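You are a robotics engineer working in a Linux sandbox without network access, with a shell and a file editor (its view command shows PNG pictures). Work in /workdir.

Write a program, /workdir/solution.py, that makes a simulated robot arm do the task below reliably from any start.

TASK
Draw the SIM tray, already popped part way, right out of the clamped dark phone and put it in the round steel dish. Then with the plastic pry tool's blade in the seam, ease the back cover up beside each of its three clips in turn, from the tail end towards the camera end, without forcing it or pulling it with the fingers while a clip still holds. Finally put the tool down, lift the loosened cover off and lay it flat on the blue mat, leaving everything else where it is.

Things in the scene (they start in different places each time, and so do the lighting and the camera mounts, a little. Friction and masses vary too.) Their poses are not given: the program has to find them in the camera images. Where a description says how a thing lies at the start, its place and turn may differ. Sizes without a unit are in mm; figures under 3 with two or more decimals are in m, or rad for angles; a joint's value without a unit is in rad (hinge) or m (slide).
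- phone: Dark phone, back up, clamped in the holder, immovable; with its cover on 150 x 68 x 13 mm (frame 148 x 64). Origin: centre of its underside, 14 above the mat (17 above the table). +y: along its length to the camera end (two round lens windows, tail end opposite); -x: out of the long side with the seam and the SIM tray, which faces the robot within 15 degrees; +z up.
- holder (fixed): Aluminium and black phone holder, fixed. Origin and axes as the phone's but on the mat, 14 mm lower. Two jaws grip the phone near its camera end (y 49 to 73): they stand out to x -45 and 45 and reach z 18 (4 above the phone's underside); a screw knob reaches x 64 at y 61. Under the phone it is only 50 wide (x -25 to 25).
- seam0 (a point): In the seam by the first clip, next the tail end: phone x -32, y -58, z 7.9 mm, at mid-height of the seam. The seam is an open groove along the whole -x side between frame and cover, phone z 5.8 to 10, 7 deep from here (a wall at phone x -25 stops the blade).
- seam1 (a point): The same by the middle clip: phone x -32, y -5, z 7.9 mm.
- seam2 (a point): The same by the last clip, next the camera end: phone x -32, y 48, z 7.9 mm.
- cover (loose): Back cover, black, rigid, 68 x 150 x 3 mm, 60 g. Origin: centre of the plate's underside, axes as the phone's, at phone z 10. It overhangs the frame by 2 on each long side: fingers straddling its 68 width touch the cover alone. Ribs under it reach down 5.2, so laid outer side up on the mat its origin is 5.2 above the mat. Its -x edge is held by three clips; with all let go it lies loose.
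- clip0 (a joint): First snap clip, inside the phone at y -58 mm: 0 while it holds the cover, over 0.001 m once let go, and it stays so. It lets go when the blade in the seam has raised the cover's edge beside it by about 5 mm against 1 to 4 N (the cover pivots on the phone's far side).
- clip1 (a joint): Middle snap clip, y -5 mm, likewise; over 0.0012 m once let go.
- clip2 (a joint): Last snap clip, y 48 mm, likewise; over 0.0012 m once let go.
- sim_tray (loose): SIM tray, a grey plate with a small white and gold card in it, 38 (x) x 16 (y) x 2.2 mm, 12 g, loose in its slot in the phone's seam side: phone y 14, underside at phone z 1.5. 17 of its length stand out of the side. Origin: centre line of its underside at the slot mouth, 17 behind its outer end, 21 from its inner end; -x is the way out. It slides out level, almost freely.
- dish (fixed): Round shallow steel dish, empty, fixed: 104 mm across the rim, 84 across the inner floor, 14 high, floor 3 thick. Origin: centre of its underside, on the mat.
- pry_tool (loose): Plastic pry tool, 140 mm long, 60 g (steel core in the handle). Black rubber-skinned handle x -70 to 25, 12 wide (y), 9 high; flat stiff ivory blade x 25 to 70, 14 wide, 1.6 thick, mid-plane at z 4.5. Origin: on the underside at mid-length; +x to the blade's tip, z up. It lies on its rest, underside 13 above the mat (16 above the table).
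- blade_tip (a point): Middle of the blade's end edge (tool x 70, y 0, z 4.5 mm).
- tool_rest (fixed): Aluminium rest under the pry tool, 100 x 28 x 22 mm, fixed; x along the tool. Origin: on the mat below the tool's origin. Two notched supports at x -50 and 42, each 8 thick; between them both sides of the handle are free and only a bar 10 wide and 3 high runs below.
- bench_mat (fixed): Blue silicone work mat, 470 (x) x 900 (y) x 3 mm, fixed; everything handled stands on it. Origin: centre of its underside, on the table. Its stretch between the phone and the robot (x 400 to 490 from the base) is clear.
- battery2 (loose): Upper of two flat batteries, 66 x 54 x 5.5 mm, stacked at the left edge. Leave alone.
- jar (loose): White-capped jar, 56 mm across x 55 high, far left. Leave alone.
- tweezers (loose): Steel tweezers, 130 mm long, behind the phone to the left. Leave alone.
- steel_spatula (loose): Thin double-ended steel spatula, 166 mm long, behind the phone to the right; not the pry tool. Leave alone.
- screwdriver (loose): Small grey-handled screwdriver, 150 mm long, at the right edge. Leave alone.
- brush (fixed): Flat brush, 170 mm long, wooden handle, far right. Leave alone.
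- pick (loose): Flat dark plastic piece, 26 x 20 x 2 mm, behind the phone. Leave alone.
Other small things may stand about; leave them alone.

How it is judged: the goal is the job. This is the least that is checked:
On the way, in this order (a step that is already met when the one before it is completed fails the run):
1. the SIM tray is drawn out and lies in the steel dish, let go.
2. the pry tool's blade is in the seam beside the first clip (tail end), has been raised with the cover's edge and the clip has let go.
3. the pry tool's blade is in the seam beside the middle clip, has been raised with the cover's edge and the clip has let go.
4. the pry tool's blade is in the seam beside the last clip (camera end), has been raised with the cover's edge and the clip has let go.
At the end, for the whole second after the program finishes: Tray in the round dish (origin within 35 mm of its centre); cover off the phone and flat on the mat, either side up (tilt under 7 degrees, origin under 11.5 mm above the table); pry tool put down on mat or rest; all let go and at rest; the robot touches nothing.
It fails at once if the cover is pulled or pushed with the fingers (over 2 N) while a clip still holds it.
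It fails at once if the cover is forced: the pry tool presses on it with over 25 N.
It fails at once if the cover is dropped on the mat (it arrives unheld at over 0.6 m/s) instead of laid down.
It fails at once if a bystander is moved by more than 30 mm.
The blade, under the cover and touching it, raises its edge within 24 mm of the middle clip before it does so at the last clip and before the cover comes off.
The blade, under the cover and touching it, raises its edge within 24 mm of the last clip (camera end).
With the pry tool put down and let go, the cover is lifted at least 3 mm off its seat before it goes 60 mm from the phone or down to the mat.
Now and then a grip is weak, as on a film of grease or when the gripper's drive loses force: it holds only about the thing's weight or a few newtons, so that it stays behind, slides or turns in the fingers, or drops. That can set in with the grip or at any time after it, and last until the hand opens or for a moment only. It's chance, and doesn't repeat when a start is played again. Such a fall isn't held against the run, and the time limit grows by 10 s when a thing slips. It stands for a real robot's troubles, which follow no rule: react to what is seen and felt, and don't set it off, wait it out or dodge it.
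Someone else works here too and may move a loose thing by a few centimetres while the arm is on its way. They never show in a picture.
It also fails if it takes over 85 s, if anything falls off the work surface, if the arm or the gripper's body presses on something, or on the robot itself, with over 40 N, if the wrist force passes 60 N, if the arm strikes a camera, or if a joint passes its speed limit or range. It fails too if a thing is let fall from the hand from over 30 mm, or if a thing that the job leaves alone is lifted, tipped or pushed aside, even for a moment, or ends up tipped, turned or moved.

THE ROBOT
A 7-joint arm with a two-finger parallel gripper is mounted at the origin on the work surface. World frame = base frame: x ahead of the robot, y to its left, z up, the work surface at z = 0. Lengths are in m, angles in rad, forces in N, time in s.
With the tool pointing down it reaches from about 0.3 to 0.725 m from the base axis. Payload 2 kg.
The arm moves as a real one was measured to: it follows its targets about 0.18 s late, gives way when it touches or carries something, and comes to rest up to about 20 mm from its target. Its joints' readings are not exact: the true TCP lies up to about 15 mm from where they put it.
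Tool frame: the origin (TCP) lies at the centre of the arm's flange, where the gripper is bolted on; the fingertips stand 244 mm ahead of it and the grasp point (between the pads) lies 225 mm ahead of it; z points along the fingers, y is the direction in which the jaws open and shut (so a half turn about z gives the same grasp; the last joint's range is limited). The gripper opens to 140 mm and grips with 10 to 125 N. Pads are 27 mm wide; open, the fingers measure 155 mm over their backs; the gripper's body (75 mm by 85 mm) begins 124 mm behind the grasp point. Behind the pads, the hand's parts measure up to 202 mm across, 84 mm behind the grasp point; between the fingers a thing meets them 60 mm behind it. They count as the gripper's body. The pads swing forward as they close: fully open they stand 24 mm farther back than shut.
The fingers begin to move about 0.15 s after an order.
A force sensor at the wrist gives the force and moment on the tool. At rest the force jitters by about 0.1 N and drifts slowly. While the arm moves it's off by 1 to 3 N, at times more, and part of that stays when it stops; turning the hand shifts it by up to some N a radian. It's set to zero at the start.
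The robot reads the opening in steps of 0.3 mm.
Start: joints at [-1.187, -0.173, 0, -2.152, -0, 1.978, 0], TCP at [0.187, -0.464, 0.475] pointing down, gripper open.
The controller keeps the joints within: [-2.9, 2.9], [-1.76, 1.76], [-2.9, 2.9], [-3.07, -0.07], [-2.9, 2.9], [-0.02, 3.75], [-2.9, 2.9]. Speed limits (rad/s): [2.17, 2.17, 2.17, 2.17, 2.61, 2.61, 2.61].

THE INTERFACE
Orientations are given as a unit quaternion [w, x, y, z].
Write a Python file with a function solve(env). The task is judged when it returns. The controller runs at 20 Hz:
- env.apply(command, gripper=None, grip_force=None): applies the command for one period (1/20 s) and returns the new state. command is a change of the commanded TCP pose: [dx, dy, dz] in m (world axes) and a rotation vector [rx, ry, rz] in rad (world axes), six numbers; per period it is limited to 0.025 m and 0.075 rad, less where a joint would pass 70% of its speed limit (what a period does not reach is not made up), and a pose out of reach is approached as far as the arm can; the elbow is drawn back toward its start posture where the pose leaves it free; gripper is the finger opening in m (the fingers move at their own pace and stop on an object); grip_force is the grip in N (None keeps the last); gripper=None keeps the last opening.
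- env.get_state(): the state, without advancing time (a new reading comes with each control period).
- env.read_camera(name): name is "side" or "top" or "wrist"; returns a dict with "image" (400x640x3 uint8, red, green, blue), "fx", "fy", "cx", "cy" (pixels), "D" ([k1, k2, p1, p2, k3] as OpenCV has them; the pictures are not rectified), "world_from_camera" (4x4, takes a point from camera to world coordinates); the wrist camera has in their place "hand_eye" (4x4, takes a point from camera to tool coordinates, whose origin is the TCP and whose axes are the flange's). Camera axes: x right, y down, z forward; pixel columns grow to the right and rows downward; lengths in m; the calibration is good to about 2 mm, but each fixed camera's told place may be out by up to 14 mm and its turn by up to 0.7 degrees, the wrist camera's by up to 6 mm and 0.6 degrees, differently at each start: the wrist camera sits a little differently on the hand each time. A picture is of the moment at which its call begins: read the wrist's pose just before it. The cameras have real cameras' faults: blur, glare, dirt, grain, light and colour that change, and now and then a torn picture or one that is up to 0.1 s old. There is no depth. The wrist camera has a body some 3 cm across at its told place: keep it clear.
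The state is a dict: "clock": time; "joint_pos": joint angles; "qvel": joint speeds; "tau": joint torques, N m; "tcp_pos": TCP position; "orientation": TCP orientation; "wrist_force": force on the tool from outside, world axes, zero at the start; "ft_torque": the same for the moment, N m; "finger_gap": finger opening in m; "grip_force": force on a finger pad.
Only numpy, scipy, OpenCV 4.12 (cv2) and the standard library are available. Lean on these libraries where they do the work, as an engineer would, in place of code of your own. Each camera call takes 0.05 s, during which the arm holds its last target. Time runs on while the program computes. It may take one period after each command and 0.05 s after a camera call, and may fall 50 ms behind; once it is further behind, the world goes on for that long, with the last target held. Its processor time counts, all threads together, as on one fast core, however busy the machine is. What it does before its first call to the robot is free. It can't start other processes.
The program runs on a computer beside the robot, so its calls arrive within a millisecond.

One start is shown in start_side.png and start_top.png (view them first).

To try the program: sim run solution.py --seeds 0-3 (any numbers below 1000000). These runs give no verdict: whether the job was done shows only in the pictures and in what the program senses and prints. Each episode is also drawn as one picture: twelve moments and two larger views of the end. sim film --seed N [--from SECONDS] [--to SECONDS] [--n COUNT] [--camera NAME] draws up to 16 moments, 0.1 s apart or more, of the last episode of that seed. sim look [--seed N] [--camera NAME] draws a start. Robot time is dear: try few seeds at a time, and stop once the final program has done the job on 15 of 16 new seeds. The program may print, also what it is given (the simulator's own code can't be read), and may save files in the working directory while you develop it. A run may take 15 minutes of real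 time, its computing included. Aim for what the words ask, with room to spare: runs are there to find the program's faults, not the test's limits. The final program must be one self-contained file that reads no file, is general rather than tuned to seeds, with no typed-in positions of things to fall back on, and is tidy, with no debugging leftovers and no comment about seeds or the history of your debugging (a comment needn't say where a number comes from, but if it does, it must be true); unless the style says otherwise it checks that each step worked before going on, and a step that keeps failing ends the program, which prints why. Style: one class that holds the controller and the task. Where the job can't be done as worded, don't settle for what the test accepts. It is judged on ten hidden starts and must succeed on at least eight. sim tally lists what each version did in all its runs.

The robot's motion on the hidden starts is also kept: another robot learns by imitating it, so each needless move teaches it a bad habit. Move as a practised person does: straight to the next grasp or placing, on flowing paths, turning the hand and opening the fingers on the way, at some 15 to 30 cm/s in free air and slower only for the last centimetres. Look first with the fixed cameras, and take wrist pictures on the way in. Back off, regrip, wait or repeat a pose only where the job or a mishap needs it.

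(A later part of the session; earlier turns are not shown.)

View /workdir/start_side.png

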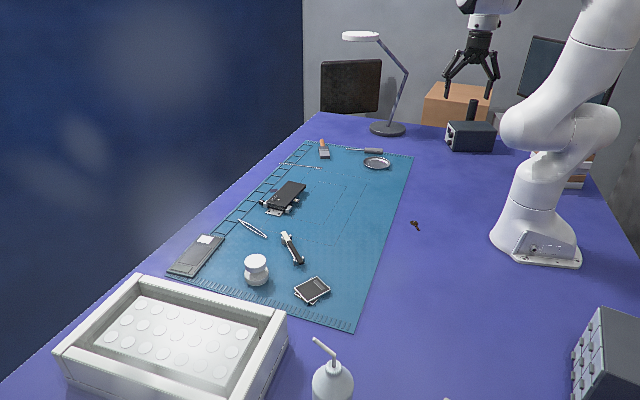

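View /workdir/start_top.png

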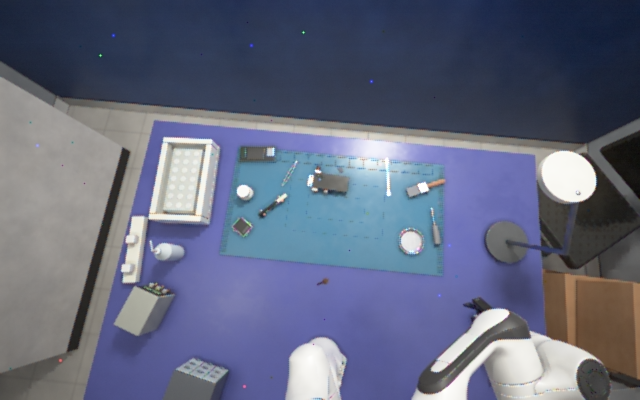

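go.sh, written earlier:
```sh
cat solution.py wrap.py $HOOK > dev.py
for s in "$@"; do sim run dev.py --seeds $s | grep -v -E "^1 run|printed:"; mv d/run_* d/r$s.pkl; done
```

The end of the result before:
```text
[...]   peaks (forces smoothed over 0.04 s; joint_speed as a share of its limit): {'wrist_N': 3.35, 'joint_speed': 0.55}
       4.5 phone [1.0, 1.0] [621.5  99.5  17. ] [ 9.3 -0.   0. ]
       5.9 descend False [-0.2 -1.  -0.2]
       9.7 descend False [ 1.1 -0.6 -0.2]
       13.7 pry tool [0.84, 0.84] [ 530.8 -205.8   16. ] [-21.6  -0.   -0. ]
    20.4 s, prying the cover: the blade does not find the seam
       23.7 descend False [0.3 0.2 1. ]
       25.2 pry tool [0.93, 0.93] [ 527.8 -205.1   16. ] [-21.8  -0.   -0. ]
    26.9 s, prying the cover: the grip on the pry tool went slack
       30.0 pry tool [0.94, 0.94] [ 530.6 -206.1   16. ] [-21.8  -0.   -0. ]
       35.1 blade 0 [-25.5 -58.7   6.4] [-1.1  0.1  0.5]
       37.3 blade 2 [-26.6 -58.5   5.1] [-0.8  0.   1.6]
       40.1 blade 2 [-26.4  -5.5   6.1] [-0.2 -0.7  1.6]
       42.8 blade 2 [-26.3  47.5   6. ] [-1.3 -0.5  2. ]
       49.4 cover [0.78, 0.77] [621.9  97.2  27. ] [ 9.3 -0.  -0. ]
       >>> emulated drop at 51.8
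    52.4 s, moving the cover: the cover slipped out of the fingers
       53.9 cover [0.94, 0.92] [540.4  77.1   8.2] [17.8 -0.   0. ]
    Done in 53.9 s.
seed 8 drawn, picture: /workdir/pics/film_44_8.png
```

```bash
cd /workdir && cat -n solution.py | sed -n 1,480p
```

```bash
cd /workdir && cat -n solution.py | sed -n 480,1000p
```

```bash
cd /workdir && cat go.sh wrap.py hk_drop.py off.py; ls pics | tail; sim tally
```

```text
     1	"""Take the SIM tray out of a clamped phone, pry its back cover loose and lay the cover on the mat."""
     2	from itertools import product
     3	from types import SimpleNamespace
     4	
     5	import cv2
     6	import numpy as np
     7	from scipy.ndimage import gaussian_filter1d
     8	from scipy.spatial.transform import Rotation
     9	
    10	MM = 1e-3
    11	
    12	
    13	class PhoneOpener:
    14	    """Arm controller, perception and task.
    15	
    16	    A pose is a 4x4 matrix. A spot is a place for the hand: x, y, z of the shut fingertips, then
    17	    yaw, pitch and roll away from pointing straight down. A mishap raises RuntimeError, and the
    18	    step it happened in is tried again from whatever is then seen and felt.
    19	    """
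    20	
    21	    # The arm: link table (a, d, sine of the twist), and its servo's stiffness and dry friction.
    22	    LINKS = [(0, 0.333, 0), (0, 0, -1), (0, 0.316, 1), (0.0825, 0, 1), (-0.0825, 0.384, -1), (0, 0, 1),
    23	             (0.088, 0, 1)]
    24	    JOINT_STIFFNESS = np.diag([40.0, 30, 50, 25, 35, 25, 10])
    25	    HAND_STIFFNESS = np.diag([380.0] * 3 + [13.0] * 3)
    26	    JOINT_FRICTION = np.array([0.69, 1.06, 0.64, 0.89, 0.78, 0.5, 0.44])
    27	    FRICTION_BAND = np.array([5, 2.1, 5, 2.1, 5, 2.1, 5]) * 1e-3
    28	    PERIOD = 0.05
    29	    TIP = 0.244
    30	    REACH = 0.725
    31	
    32	    # Patterns seen from above: patches (x0, x1, y0, y1 in mm; shade -1 dark, 0 any, 1 light).
    33	    PHONE_PATTERN = [(-34, 34, -75, 75, -1), (-45, -34, 49, 73, 1), (34, 45, 49, 73, 1), (-25, 25, 75, 92, 1),
    34	                     (45, 64, 54, 68, 0)]
    35	    TOOL_PATTERN = [(-70, 25, -6, 6, -1), (25, 70, -7, 7, 1)]
    36	    DISH_PATTERN = [(-x, x, -y, y, 0) for x, y in ((51, 12), (46, 25), (37, 37), (25, 46), (12, 51))]
    37	    TRAY_PATTERN = [(-19, 19, -8, 8, 0)]
    38	
    39	    # Shapes for edge fitting: solids (boxes x0, x1, y0, y1, z0, z1 in mm, and the range of x in
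    40	    # which their joint outline is clean), and the white flash window where there is one.
    41	    PHONE_SHAPE = SimpleNamespace(solids=[([(-34, 34, -75, 75, 10, 13)], (-32, 35))], flash=(5, 47, 13))
    42	    COVER_SHAPE = SimpleNamespace(solids=[([(-34, 34, -75, 75, 0, 3)], (-35, 35))], flash=(5, 47, 3))
    43	    TOOL_SHAPE = SimpleNamespace(solids=[([(-70, 25, -6, 6, 2, 7), (-69.5, 24.5, -4.5, 4.5, 0, 9)], (-71, 15)),
    44	                                         ([(25, 70, -7, 7, 3.7, 5.3)], (50, 71))], flash=None)
    45	    DISH_SHAPE = SimpleNamespace(solids=[([(*patch[:4], 13, 14) for patch in DISH_PATTERN], (-53, 53))], flash=None)
    46	    TRAY_SHAPE = SimpleNamespace(solids=[([(-19, 19, -8, 8, 0, 2.2)], (-20, 20))], flash=None)
    47	
    48	    # How far a fit may move a thing: x, y, z, then turns about them.
    49	    LEVEL = (5 * MM, 5 * MM, 1e-5, 1e-5, 1e-5, 0.05)
    50	    ANY_HEIGHT = (5 * MM, 5 * MM, 8 * MM, 1e-5, 1e-5, 0.05)
    51	    ANY_TILT = (5 * MM, 5 * MM, 8 * MM, 0.06, 0.06, 0.05)
    52	
    53	    # Places of the blade's tip in the phone's frame, mm.
    54	    CLIPS_Y = (-58, -5, 48)
    55	    OUTSIDE_X, PRY_X, WALL_X = -42, -26.5, -25
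    56	    FLOOR_Z, ENTRY_Z, SEAM_Z, RAISED_Z, ON_COVER_Z = 6.6, 7.3, 7.7, 15.4, 13.8
    57	    GIVE = 0.6  # how far the grip yields, in mm, before a touch of the blade is felt
    58	
    59	    def __init__(self, env):
    60	        cv2.setNumThreads(1)
    61	        self.env = env
    62	        self.state = env.get_state()
    63	        self.command = self.hand
    64	        self.trim = np.array([0, -0.7, 0, 0.5, 0, -0.1, 0])
    65	        self.forces = [np.zeros(3)] * 4
    66	        self.goal, self.strokes = self.here(), []
    67	        self.gap = self.grip = None
    68	        self.held = None
    69	        self.lost_at = None
    70	        self.rectifiers = {}
    71	        self.hand_eye = self.told_hand_eye = None
    72	        self.mat_z = 3 * MM
    73	        self.phone = self.dish = self.tool = self.tool_home = self.cover = None
    74	        self.overhead = self.overhead_error = None
    75	        self.tool_in_hand = self.blade_in_hand = None
    76	        self.tray_end, self.tray_ahead = -49, None
    77	        self.clips_left = list(self.CLIPS_Y)
    78	
    79	    # ------------------------------------------------------------------ geometry
    80	
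    81	    @staticmethod
    82	    def pose(position, yaw=0.0, pitch=0.0, roll=0.0):
    83	        pose = np.eye(4)
    84	        pose[:3, :3] = Rotation.from_euler("ZYX", [yaw, pitch, roll]).as_matrix()
    85	        pose[:3, 3] = position
    86	        return pose
    87	
    88	    @staticmethod
    89	    def motion(twist):
    90	        """Pose made of a shift and a rotation vector."""
    91	        pose = np.eye(4)
    92	        pose[:3, :3] = Rotation.from_rotvec(twist[3:6]).as_matrix()
    93	        pose[:3, 3] = twist[:3]
    94	        return pose
    95	
    96	    @staticmethod
    97	    def twist(start, end):
    98	        """Shift and rotation vector, in world axes, from one pose to another."""
    99	        return np.r_[end[:3, 3] - start[:3, 3], Rotation.from_matrix(end[:3, :3] @ start[:3, :3].T).as_rotvec()]
   100	
   101	    def displaced(self, pose, twist):
   102	        moved = self.motion(twist)
   103	        moved[:3, :3] = moved[:3, :3] @ pose[:3, :3]
   104	        moved[:3, 3] += pose[:3, 3]
   105	        return moved
   106	
   107	    @staticmethod
   108	    def place(pose, points):
   109	        return np.asarray(points, float) @ pose[:3, :3].T + pose[:3, 3]
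   110	
   111	    @staticmethod
   112	    def local(pose, points):
   113	        """World points in a pose's frame, in mm."""
   114	        return (np.asarray(points) - pose[:3, 3]) @ pose[:3, :3] / MM
   115	
   116	    @staticmethod
   117	    def yaw_of(pose):
   118	        return np.arctan2(pose[1, 0], pose[0, 0])
   119	
   120	    @staticmethod
   121	    def corners(boxes):
   122	        return MM * np.array([corner for box in boxes for corner in product(box[0:2], box[2:4], box[4:6])])
   123	
   124	    def spot(self, pose, x, y, z, turn=0.0):
   125	        """The spot at x, y, z mm in a thing's frame, with the hand turned by `turn` from its axes."""
   126	        there = pose @ self.pose(MM * np.array([x, y, z]), turn)
   127	        return np.r_[there[:3, 3], Rotation.from_matrix(there[:3, :3]).as_euler("ZYX")]
   128	
   129	    def fingertip(self, gap):
   130	        """How far ahead of the flange the fingertips stand: they swing on 100 mm links."""
   131	        return self.TIP - 0.1 + np.sqrt(0.1 ** 2 - (gap / 2 - 5 * MM) ** 2)
   132	
   133	    # ------------------------------------------------------------------ arm control
   134	
   135	    @property
   136	    def now(self):
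   137	        return self.state["clock"]
   138	
   139	    @property
   140	    def hand(self):
   141	        pose = np.eye(4)
   142	        pose[:3, :3] = Rotation.from_quat(self.state["orientation"], scalar_first=True).as_matrix()
   143	        pose[:3, 3] = self.state["tcp_pos"]
   144	        return pose
   145	
   146	    def here(self):
   147	        return self.spot(self.hand @ self.pose([0, 0, self.TIP], roll=np.pi), 0, 0, 0)
   148	
   149	    def reference(self, time):
   150	        """Where the hand should be: the sum of overlapping minimum-jerk strokes that end at the goal."""
   151	        spot = self.goal.copy()
   152	        for start, duration, change in self.strokes:
   153	            u = min(max((time - start) / duration, 0), 1)
   154	            spot -= change * (1 - u ** 3 * (10 - 15 * u + 6 * u * u))
   155	        return spot
   156	
   157	    def flange(self, time):
   158	        spot = self.reference(time)
   159	        pose = self.pose(spot[:3], spot[3], spot[4], spot[5] + np.pi)
   160	        pose[:3, 3] -= self.TIP * pose[:3, 2]
   161	        return pose
   162	
   163	    def jacobian(self):
   164	        frame, columns = np.eye(4), []
   165	        for (a, d, sine), angle in zip(self.LINKS, self.state["joint_pos"]):
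   166	            c, s, cosine = np.cos(angle), np.sin(angle), 1 - abs(sine)
   167	            frame = frame @ np.array([[c, -s, 0, a], [s * cosine, c * cosine, -sine, -sine * d],
   168	                                      [s * sine, c * sine, cosine, cosine * d], [0, 0, 0, 1]])
   169	            columns.append(np.r_[np.cross(frame[:3, 2], self.state["tcp_pos"] - frame[:3, 3]), frame[:3, 2]])
   170	        return np.array(columns).T
   171	
   172	    def tick(self):
   173	        """One control period: lead the servo's lag, cancel its friction and close a PID loop around it."""
   174	        self.state = self.env.get_state()
   175	        time, jacobian = self.now, self.jacobian()
   176	        inverse = np.linalg.pinv(jacobian)
   177	        stiffness = self.JOINT_STIFFNESS + jacobian.T @ self.HAND_STIFFNESS @ jacobian
   178	        error = inverse @ self.twist(self.hand, self.flange(time))
   179	        speed = inverse @ self.twist(self.flange(time - 0.025), self.flange(time + 0.025)) / 0.05
   180	        coming = inverse @ self.twist(self.flange(time + 0.05), self.flange(time + 0.15)) / 0.1
   181	        elbow_drift = -0.82 * self.state["joint_pos"][2] * (np.eye(7) - inverse @ jacobian)[2]
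   182	        friction = self.JOINT_FRICTION * np.clip((error + 0.4 * (coming + elbow_drift)) / self.FRICTION_BAND, -1, 1)
   183	        lasting = np.sign(error) * np.clip(np.abs(error) - 1e-4, 0, 0.006)
   184	        self.trim = np.clip(self.trim + 1.2 * self.PERIOD * np.diag(stiffness) * lasting, -3, 3)
   185	        offset = 0.95 * error + 0.1 * (speed - self.state["qvel"]) + np.linalg.solve(stiffness, self.trim + friction)
   186	        step = self.twist(self.command, self.displaced(self.flange(time + 0.23), jacobian @ offset))
   187	        step /= max(1, np.linalg.norm(step[:3]) / 0.024, np.linalg.norm(step[3:]) / 0.07)
   188	        self.command = self.displaced(self.command, step)
   189	        self.state = self.env.apply(step, gripper=self.gap, grip_force=self.grip)
   190	        self.forces = self.forces[1:] + [np.array(self.state["wrist_force"])]
   191	        self.strokes = [stroke for stroke in self.strokes if stroke[0] + stroke[1] > time - 0.1]
   192	        self.watch()
   193	
   194	    def watch(self):
   195	        """Break off when the hand knocks against something, or its grip is lost or goes slack."""
   196	        if np.linalg.norm(self.forces[-1]) > 20 >= np.linalg.norm(self.forces[-2]):
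   197	            self.halt()
   198	            raise RuntimeError("the hand knocked against something")
   199	        held = self.held
   200	        if held is None:
   201	            return
   202	        if self.state["finger_gap"] < held.width - 7 * MM:
   203	            self.held, self.lost_at = None, self.here()
   204	            self.brake()
   205	            raise RuntimeError(f"the {held.name} slipped out of the fingers")
   206	        if held.needs_force and self.state["grip_force"] < 0.3 * self.grip:
   207	            held.needs_force, held.slack = False, True
   208	            self.brake()
   209	            raise RuntimeError(f"the grip on the {held.name} went slack")
   210	
   211	    def halt(self):
   212	        self.goal, self.strokes = self.here(), []
   213	
   214	    def brake(self):
   215	        """Run out the present speed along the second half of a stroke."""
   216	        spot = self.reference(self.now)
   217	        change = (self.reference(self.now + 0.01) - spot) / 0.01 * 0.6 / 1.875
   218	        self.goal, self.strokes = spot + change / 2, [(self.now - 0.3, 0.6, change)]
   219	
   220	    def shift(self, change, duration, delay=0.0):
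   221	        self.state = self.env.get_state()
   222	        change = np.r_[change, np.zeros(6 - len(change))]
   223	        self.strokes.append((self.now + 0.08 + delay, duration, change))
   224	        self.goal = self.goal + change
   225	
   226	    def aim(self, spot, duration, delay=0.0):
   227	        self.shift(spot - self.goal, duration, delay)
   228	
   229	    def remaining(self):
   230	        return max([start + duration - self.now for start, duration, _ in self.strokes], default=0.0)
   231	
   232	    def run(self, left=0.0):
   233	        """Follow the strokes until only `left` seconds of them remain."""
   234	        while self.remaining() > left + 1e-6:
   235	            self.tick()
   236	
   237	    def wait(self, condition, timeout):
   238	        end = self.now + timeout
   239	        while not condition() and self.now < end:
   240	            self.tick()
   241	        return condition()
   242	
   243	    def arrived(self, tolerance):
   244	        return self.remaining() < 0.15 and np.linalg.norm((self.here() - self.goal)[:3]) < tolerance
   245	
   246	    def travel(self, spot, height=0.0, skirt=False):
   247	        """Plan one flowing move: up to `height`, across, and down to the spot.
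   248	
   249	        With `skirt` the path bends round the phone's near side, so that nothing can fall on the phone.
   250	        """
   251	        change = spot - self.goal
   252	        duration = max(0.45 + np.linalg.norm(change[:3]) / 0.2, 0.4 + np.abs(change[3:]).max() / 0.8)
   253	        rise = max(height - self.goal[2], change[2], 0)
   254	        lead = 0.35 if rise > 5 * MM else 0.0
   255	        across, fall = change * [1, 1, 0, 1, 1, 1], rise - change[2]
   256	        self.shift([0, 0, rise], 0.55 + 4 * rise)
   257	        if skirt:
   258	            outward = across[:3] @ self.phone[:3, 0]
   259	            part = min(max(0.6 * duration, 0.45 + abs(outward) / 0.2), duration)
   260	            self.shift(outward * self.phone[:3, 0], part, lead + (duration - part if outward > 0 else 0))
   261	            across[:3] -= outward * self.phone[:3, 0]
   262	        self.shift(across, duration, lead)
   263	        descent = 0.55 + 7 * fall
   264	        self.shift([0, 0, -fall], descent, max(lead + duration + (0.15 if fall > 5 * MM else 0) - descent, 0))
   265	
   266	    def press(self, direction, limit, tolerance=0.8 * MM, rest=None):
   267	        """Follow the strokes until they end, or stop where something resists; tells whether it did."""
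   268	        rest = np.mean(self.forces, axis=0) if rest is None else rest
   269	
   270	        def resisted():
   271	            before, latest = ((rest - force) @ direction for force in self.forces[-2:])
   272	            return min(before, latest) > limit or latest > 1.7 * limit
   273	
   274	        self.wait(lambda: resisted() or self.arrived(tolerance), self.remaining() + 0.35)
   275	        if resisted():
   276	            self.halt()
   277	        return resisted()
   278	
   279	    def descend(self, spot, limit=4.0, tolerance=1.1 * MM):
   280	        """Go down to a spot, lining up early and ending softly; tells whether something was touched on the way."""
   281	        change = spot - self.goal
   282	        self.shift(change * [1, 1, 0, 1, 1, 1], 0.45 + 12 * np.linalg.norm(change[:2]))
   283	        duration = 0.55 + 8 * abs(change[2]) + 12 * np.linalg.norm(change[:2])
   284	        last = max(change[2], -2 * MM)
   285	        self.shift([0, 0, change[2] - last], duration)
   286	        self.shift([0, 0, last], 0.5, duration - 0.3)
   287	        return self.press([0, 0, -1], limit, tolerance)
   288	
   289	    def grasp(self, name, width, force, needs_force=True):
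   290	        """Close on a thing. While `needs_force` stays set, a grip that goes slack is a mishap."""
   291	        self.gap, self.grip = max(width - 16 * MM, 0), force
   292	        firm = self.wait(lambda: self.state["grip_force"] > 0.8 * force, 0.8)
   293	        self.tick()
   294	        self.halt()
   295	        if not firm or not -5 * MM < self.state["finger_gap"] - width < 2.5 * MM:
   296	            self.lost_at = self.here()
   297	            self.release(width + 12 * MM)
   298	            raise RuntimeError(f"no firm grip on the {name}")
   299	        self.held = SimpleNamespace(name=name, width=width, needs_force=needs_force, slack=False, taken=self.goal)
   300	
   301	    def set_down(self, spot, gap):
   302	        """Lower the held thing and let go. One that hangs askew touches early and is let swing level."""
   303	        self.held.needs_force = False
   304	        if self.descend(spot, 3.0, 1.4 * MM) and self.here()[2] > spot[2] + 4 * MM:
   305	            self.grip = 10
   306	            self.aim(spot, 0.6 + 25 * (self.here()[2] - spot[2]))
   307	            self.press([0, 0, -1], 4.0)
   308	        self.release(gap)
   309	
   310	    def release(self, gap):
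   311	        self.held, self.gap = None, gap
   312	        self.wait(lambda: self.state["finger_gap"] > gap - 6 * MM, 0.8)
   313	
   314	    # ------------------------------------------------------------------ pictures
   315	
   316	    def look(self, camera="wrist"):
   317	        """An undistorted picture, with the camera's pose and a mask of what the fingers leave clear."""
   318	        self.state = self.env.get_state()
   319	        view = SimpleNamespace(hand=self.hand, gap=self.state["finger_gap"])
   320	        shot = self.env.read_camera(camera)
   321	        self.state = self.env.get_state()
   322	        view.lens = np.array([[shot["fx"], 0, shot["cx"]], [0, shot["fy"], shot["cy"]], [0, 0, 1]])
   323	        size = shot["image"].shape[1::-1]
   324	        if camera not in self.rectifiers:
   325	            self.rectifiers[camera] = cv2.initUndistortRectifyMap(
   326	                view.lens, np.asarray(shot["D"], float), None, view.lens, size, cv2.CV_32FC1)
   327	        view.image = cv2.remap(shot["image"], *self.rectifiers[camera], cv2.INTER_LINEAR)
   328	        view.clear = np.zeros(size[::-1], np.uint8)
   329	        view.clear[4:-4, 4:-4] = 1
   330	        if camera != "wrist":
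   331	            view.pose = np.asarray(shot["world_from_camera"])
   332	            return view
   333	        if self.hand_eye is None:
   334	            self.hand_eye = self.told_hand_eye = np.array(shot["hand_eye"])
   335	        view.pose = view.hand @ self.hand_eye
   336	        y, z = view.gap / 2 / MM, self.fingertip(view.gap) / MM
   337	        pad = [(-15.5, 15.5, y - 1.5, y + 9.5, z - 70, z + 1)]
   338	        inner_link = [(-17, 17, y + 3, y + 22, z - 70, z - 60), (-17, 17, 7 + y / 8, 26 + y / 8, 105, 110)]
   339	        outer_link = [(-10, 10, y + 12, y + 42, z - 80, z - 70), (-10, 10, 30, 50 + y / 3, 80, 85)]
   340	        for side, boxes in product((-1, 1), (pad, inner_link, outer_link)):
   341	            points = self.place(np.linalg.inv(self.hand_eye), self.corners(boxes) * [1, side, 1])
   342	            cv2.fillConvexPoly(view.clear, cv2.convexHull(np.int32(self.pixels(view, points))), 0)
   343	        return view
   344	
   345	    @staticmethod
   346	    def pixels(view, points):
   347	        """Image positions of points given in camera axes."""
   348	        return (points @ view.lens[:2].T) / points[..., 2:]
   349	
   350	    @staticmethod
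   351	    def plan_view(view, frame, cells, cell, hidden=0.0):
   352	        """Resample a picture on a frame's xy plane, `cells` (along x, along y) each way from its origin.
   353	
   354	        Gives, with columns along x: how unlike the mat around it each cell is (`hidden` where it
   355	        is out of sight), how much lighter it is, and how much more green than red.
   356	        """
   357	        size = tuple(int(2 * n + 1) for n in cells)
   358	        grid = np.array([[cell, 0, -cell * cells[0]], [0, cell, -cell * cells[1]], [0, 0, 0], [0, 0, 1]])
   359	        warp = dict(M=view.lens @ (np.linalg.inv(view.pose) @ frame)[:3] @ grid, dsize=size,
   360	                    flags=cv2.INTER_LINEAR | cv2.WARP_INVERSE_MAP)
   361	        plan = cv2.warpPerspective(cv2.GaussianBlur(view.image, (3, 3), 0), **warp)
   362	        seen = cv2.warpPerspective(view.clear, **warp) > 0
   363	        if seen.any():
   364	            plan[~seen] = np.median(plan[seen][::7], axis=0)
   365	        around = cv2.resize(plan, None, fx=cell / 0.01, fy=cell / 0.01, interpolation=cv2.INTER_AREA)
   366	        around = cv2.medianBlur(cv2.copyMakeBorder(around, 10, 10, 10, 10, cv2.BORDER_REFLECT), 21)
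   367	        red, green, blue = np.moveaxis(np.float32([plan, cv2.resize(around[10:-10, 10:-10], size)]), -1, 0)
   368	        light = (red + green + blue) / 3 + 20
   369	        cyan = (0.75 * green + 0.25 * blue - red) / light
   370	        foreign = np.clip(1 - cyan[0] / np.maximum(cyan[1], 0.08), -0.3, 1) * seen
   371	        shade = np.clip(2 * np.log(light[0] / light[1]), -1, 1) * np.maximum(foreign, 0)
   372	        return np.where(seen, foreign, hidden), shade, (green[0] - red[0]) / light[0]
   373	
   374	    def stencil(self, pattern, yaw, cell, half):
   375	        """A pattern drawn on a grid, as masks of its whole body, its light parts and its dark parts."""
   376	        masks = np.zeros((3, 2 * half + 1, 2 * half + 1), np.uint8)
   377	        turn = self.pose([0, 0, 0], yaw)
   378	        for x0, x1, y0, y1, shade in pattern:
   379	            quad = self.place(turn, MM * np.array([[x0, y0, 0], [x1, y0, 0], [x1, y1, 0], [x0, y1, 0]]))
   380	            for mask in {0, shade % 3}:
   381	                cv2.fillConvexPoly(masks[mask], np.int32(16 * (quad[:, :2] / cell + half)), 1, shift=4)
   382	        return masks
   383	
   384	    def match(self, views, pattern, centre, span, yaws, cell, allowed=None, hidden=0.0):
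   385	        """Best place for a pattern within `span` of `centre`, at that height: its pose and its score.
   386	
   387	        The first view gives the place. Others, which may be centimetres out, only vote for the region.
   388	        """
   389	        half = int((np.abs(np.array(pattern)[:, :4]).max() + 22) * MM / cell)
   390	        cells = np.int32(np.broadcast_to(span, 2) / cell)
   391	        rim = cv2.getStructuringElement(cv2.MORPH_ELLIPSE, (2 * round(9 * MM / cell) + 1,) * 2)
   392	        templates = []
   393	        for yaw in yaws:
   394	            masks = self.stencil(pattern, yaw, cell, half)
   395	            body, light, dark, ring = (m / max(m.sum(), 1) for m in (*masks, cv2.dilate(masks[0], rim) - masks[0]))
   396	            shade = light - dark - (light.sum() - dark.sum()) * ring
   397	            templates.append(np.float32(np.dstack([body - ring, 0.35 * shade])))
   398	        plans = [np.float32(np.dstack(self.plan_view(view, self.pose(centre), cells + half, cell, hidden)[:2]))
   399	                 for view in views]
   400	        scores, *others = (np.array([cv2.matchTemplate(plan, t, cv2.TM_CCORR) for t in templates]) for plan in plans)
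   401	        region = np.ones((2 * int(0.05 / cell) + 1,) * 2, np.uint8)
   402	        votes = scores + 0.5 * sum(cv2.dilate(other.max(0), region) for other in others)
   403	        places = np.dstack(np.broadcast_arrays(centre[0] + cell * np.arange(-cells[0], cells[0] + 1),
   404	                                               centre[1] + cell * np.arange(-cells[1], cells[1] + 1)[:, None],
   405	                                               centre[2]))
   406	        if allowed:
   407	            votes[:, ~allowed(places)] = -np.inf
   408	        best = np.unravel_index(votes.argmax(), votes.shape)
   409	        return self.pose(places[best[1:]], yaws[best[0]]), scores[best]
   410	
   411	    def outline(self, view, to_camera, corners):
   412	        """Points along the outline of a convex solid, in its own frame, and their outward image normals."""
   413	        ends = self.pixels(view, self.place(to_camera, corners))
   414	        hull = cv2.convexHull(np.float32(ends), returnPoints=False).ravel()
   415	        points, normals = [np.zeros((0, 3))], [np.zeros((0, 2))]
   416	        for a, b in zip(hull, np.roll(hull, -1)):
   417	            along = ends[b] - ends[a]
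   418	            length = np.linalg.norm(along)
   419	            if length > 8:
   420	                normal = np.array([along[1], -along[0]]) / length
   421	                shares = np.linspace(3 / length, 1 - 3 / length, int(np.clip(length / 3, 3, 24)))[:, None]
   422	                points.append(corners[a] + shares * (corners[b] - corners[a]))
   423	                normals.append(np.tile(normal * np.sign(normal @ (ends[a] - ends.mean(0))), (len(shares), 1)))
   424	        return np.vstack(points), np.vstack(normals)
   425	
   426	    @staticmethod
   427	    def edge_offsets(view, pixels, normals, reach):
   428	        """Distance along each normal to the thing's edge, how far to trust it, and whether it is in view.
   429	
   430	        The edge is found mostly by hue, which the border of a shadow does not change.
   431	        """
   432	        steps = np.arange(-reach - 2, reach + 2.1, 0.5)
   433	        tangents = normals[:, ::-1] * [1, -1]
   434	        grids = np.float32([pixels[:, None] + steps[:, None] * normals[:, None] + side * tangents[:, None]
   435	                            for side in (0, -1, 1, -2, 2)])
   436	        profile = np.mean([cv2.remap(view.image, grid, None, cv2.INTER_LINEAR) for grid in grids], 0, np.float32)
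   437	        clear = cv2.remap(view.clear, grids[0], None, cv2.INTER_NEAREST) > 0
   438	        visible = clear[:, np.abs(steps) <= 2.5].all(1)
   439	        if not visible.any():
   440	            return np.zeros(len(pixels)), np.zeros(len(pixels)), visible
   441	        if reach > 2:
   442	            light = profile.mean(2) + 15
   443	            cyan = (0.6 * profile[..., 1] + 0.4 * profile[..., 2] - profile[..., 0]) / light
   444	            inside = np.median(light[visible, np.searchsorted(steps, -3)])
   445	            level = 60 * np.minimum(cyan, np.median(cyan[visible, -3])) + 15 * np.clip(np.log(light / inside), 0, 1)
   446	        else:
   447	            inside, outside = (gaussian_filter1d(profile[:, k], 1.0, axis=0) + 1 for k in (2, -3))
   448	            contrast = outside - inside
   449	            contrast -= 0.8 * outside * ((contrast * outside).sum(1) / (outside ** 2).sum(1))[:, None]
   450	            level = np.einsum("nsc,nc->ns", profile, contrast / (np.linalg.norm(contrast, axis=1)[:, None] + 1e-6))
   451	        slope = gaussian_filter1d(level, 1.3, axis=1, order=1, mode="nearest") * clear
   452	        rows = np.arange(len(pixels))
   453	        peak = (slope * np.exp(-0.5 * (steps / (1.5 * reach)) ** 2))[:, 3:-3].argmax(1) + 3
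   454	        peak += np.argmax([slope[rows, peak + k] for k in (-1, 0, 1)], axis=0) - 1
   455	        before, top, after = (slope[rows, peak + k] for k in (-1, 0, 1))
   456	        vertex = 0.5 * (after - before) / np.maximum(2 * top - before - after, 1e-3)
   457	        trust = np.clip(top / 1.5, 0, 1) ** 2 * visible * (np.abs(vertex) <= 0.6)
   458	        return steps[peak] + 0.5 * np.clip(vertex, -1, 1), trust, visible
   459	
   460	    def pixel_slopes(self, view, to_camera, points, directions):
   461	        """Where points of a frame appear, and how they move along image directions as the frame moves."""
   462	        seen = self.place(to_camera, points)
   463	        pixels = self.pixels(view, seen)
   464	        push = (directions @ view.lens[:2] - np.outer((directions * pixels).sum(1), [0, 0, 1])) / seen[:, 2:]
   465	        push = push @ to_camera[:3, :3]
   466	        return pixels, np.c_[push, np.cross(points, push)]
   467	
   468	    def fit_edges(self, parts, spread, anchor=None, reaches=(7, 4, 2, 1.5)):
   469	        """The small motion of a frame that lays the outlines of its solids on the edges in the pictures.
   470	
   471	        A part is (view, the frame's pose in that camera, a solid's corners, test of which outline points
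   472	        to use). `anchor` is a point of the frame and its pixel in the first view. A seventh unknown is the
   473	        blur that shrinks all outlines alike. Also gives the share of the visible outline that agrees.
   474	        """
   475	        prior = 1 / np.r_[spread, 0.4] ** 2
   476	        step = np.zeros(7)
   477	        for reach in reaches:
   478	            rows = []
   479	            for view, to_camera, corners, keep in parts:
   480	                moved = to_camera @ self.motion(step)
```

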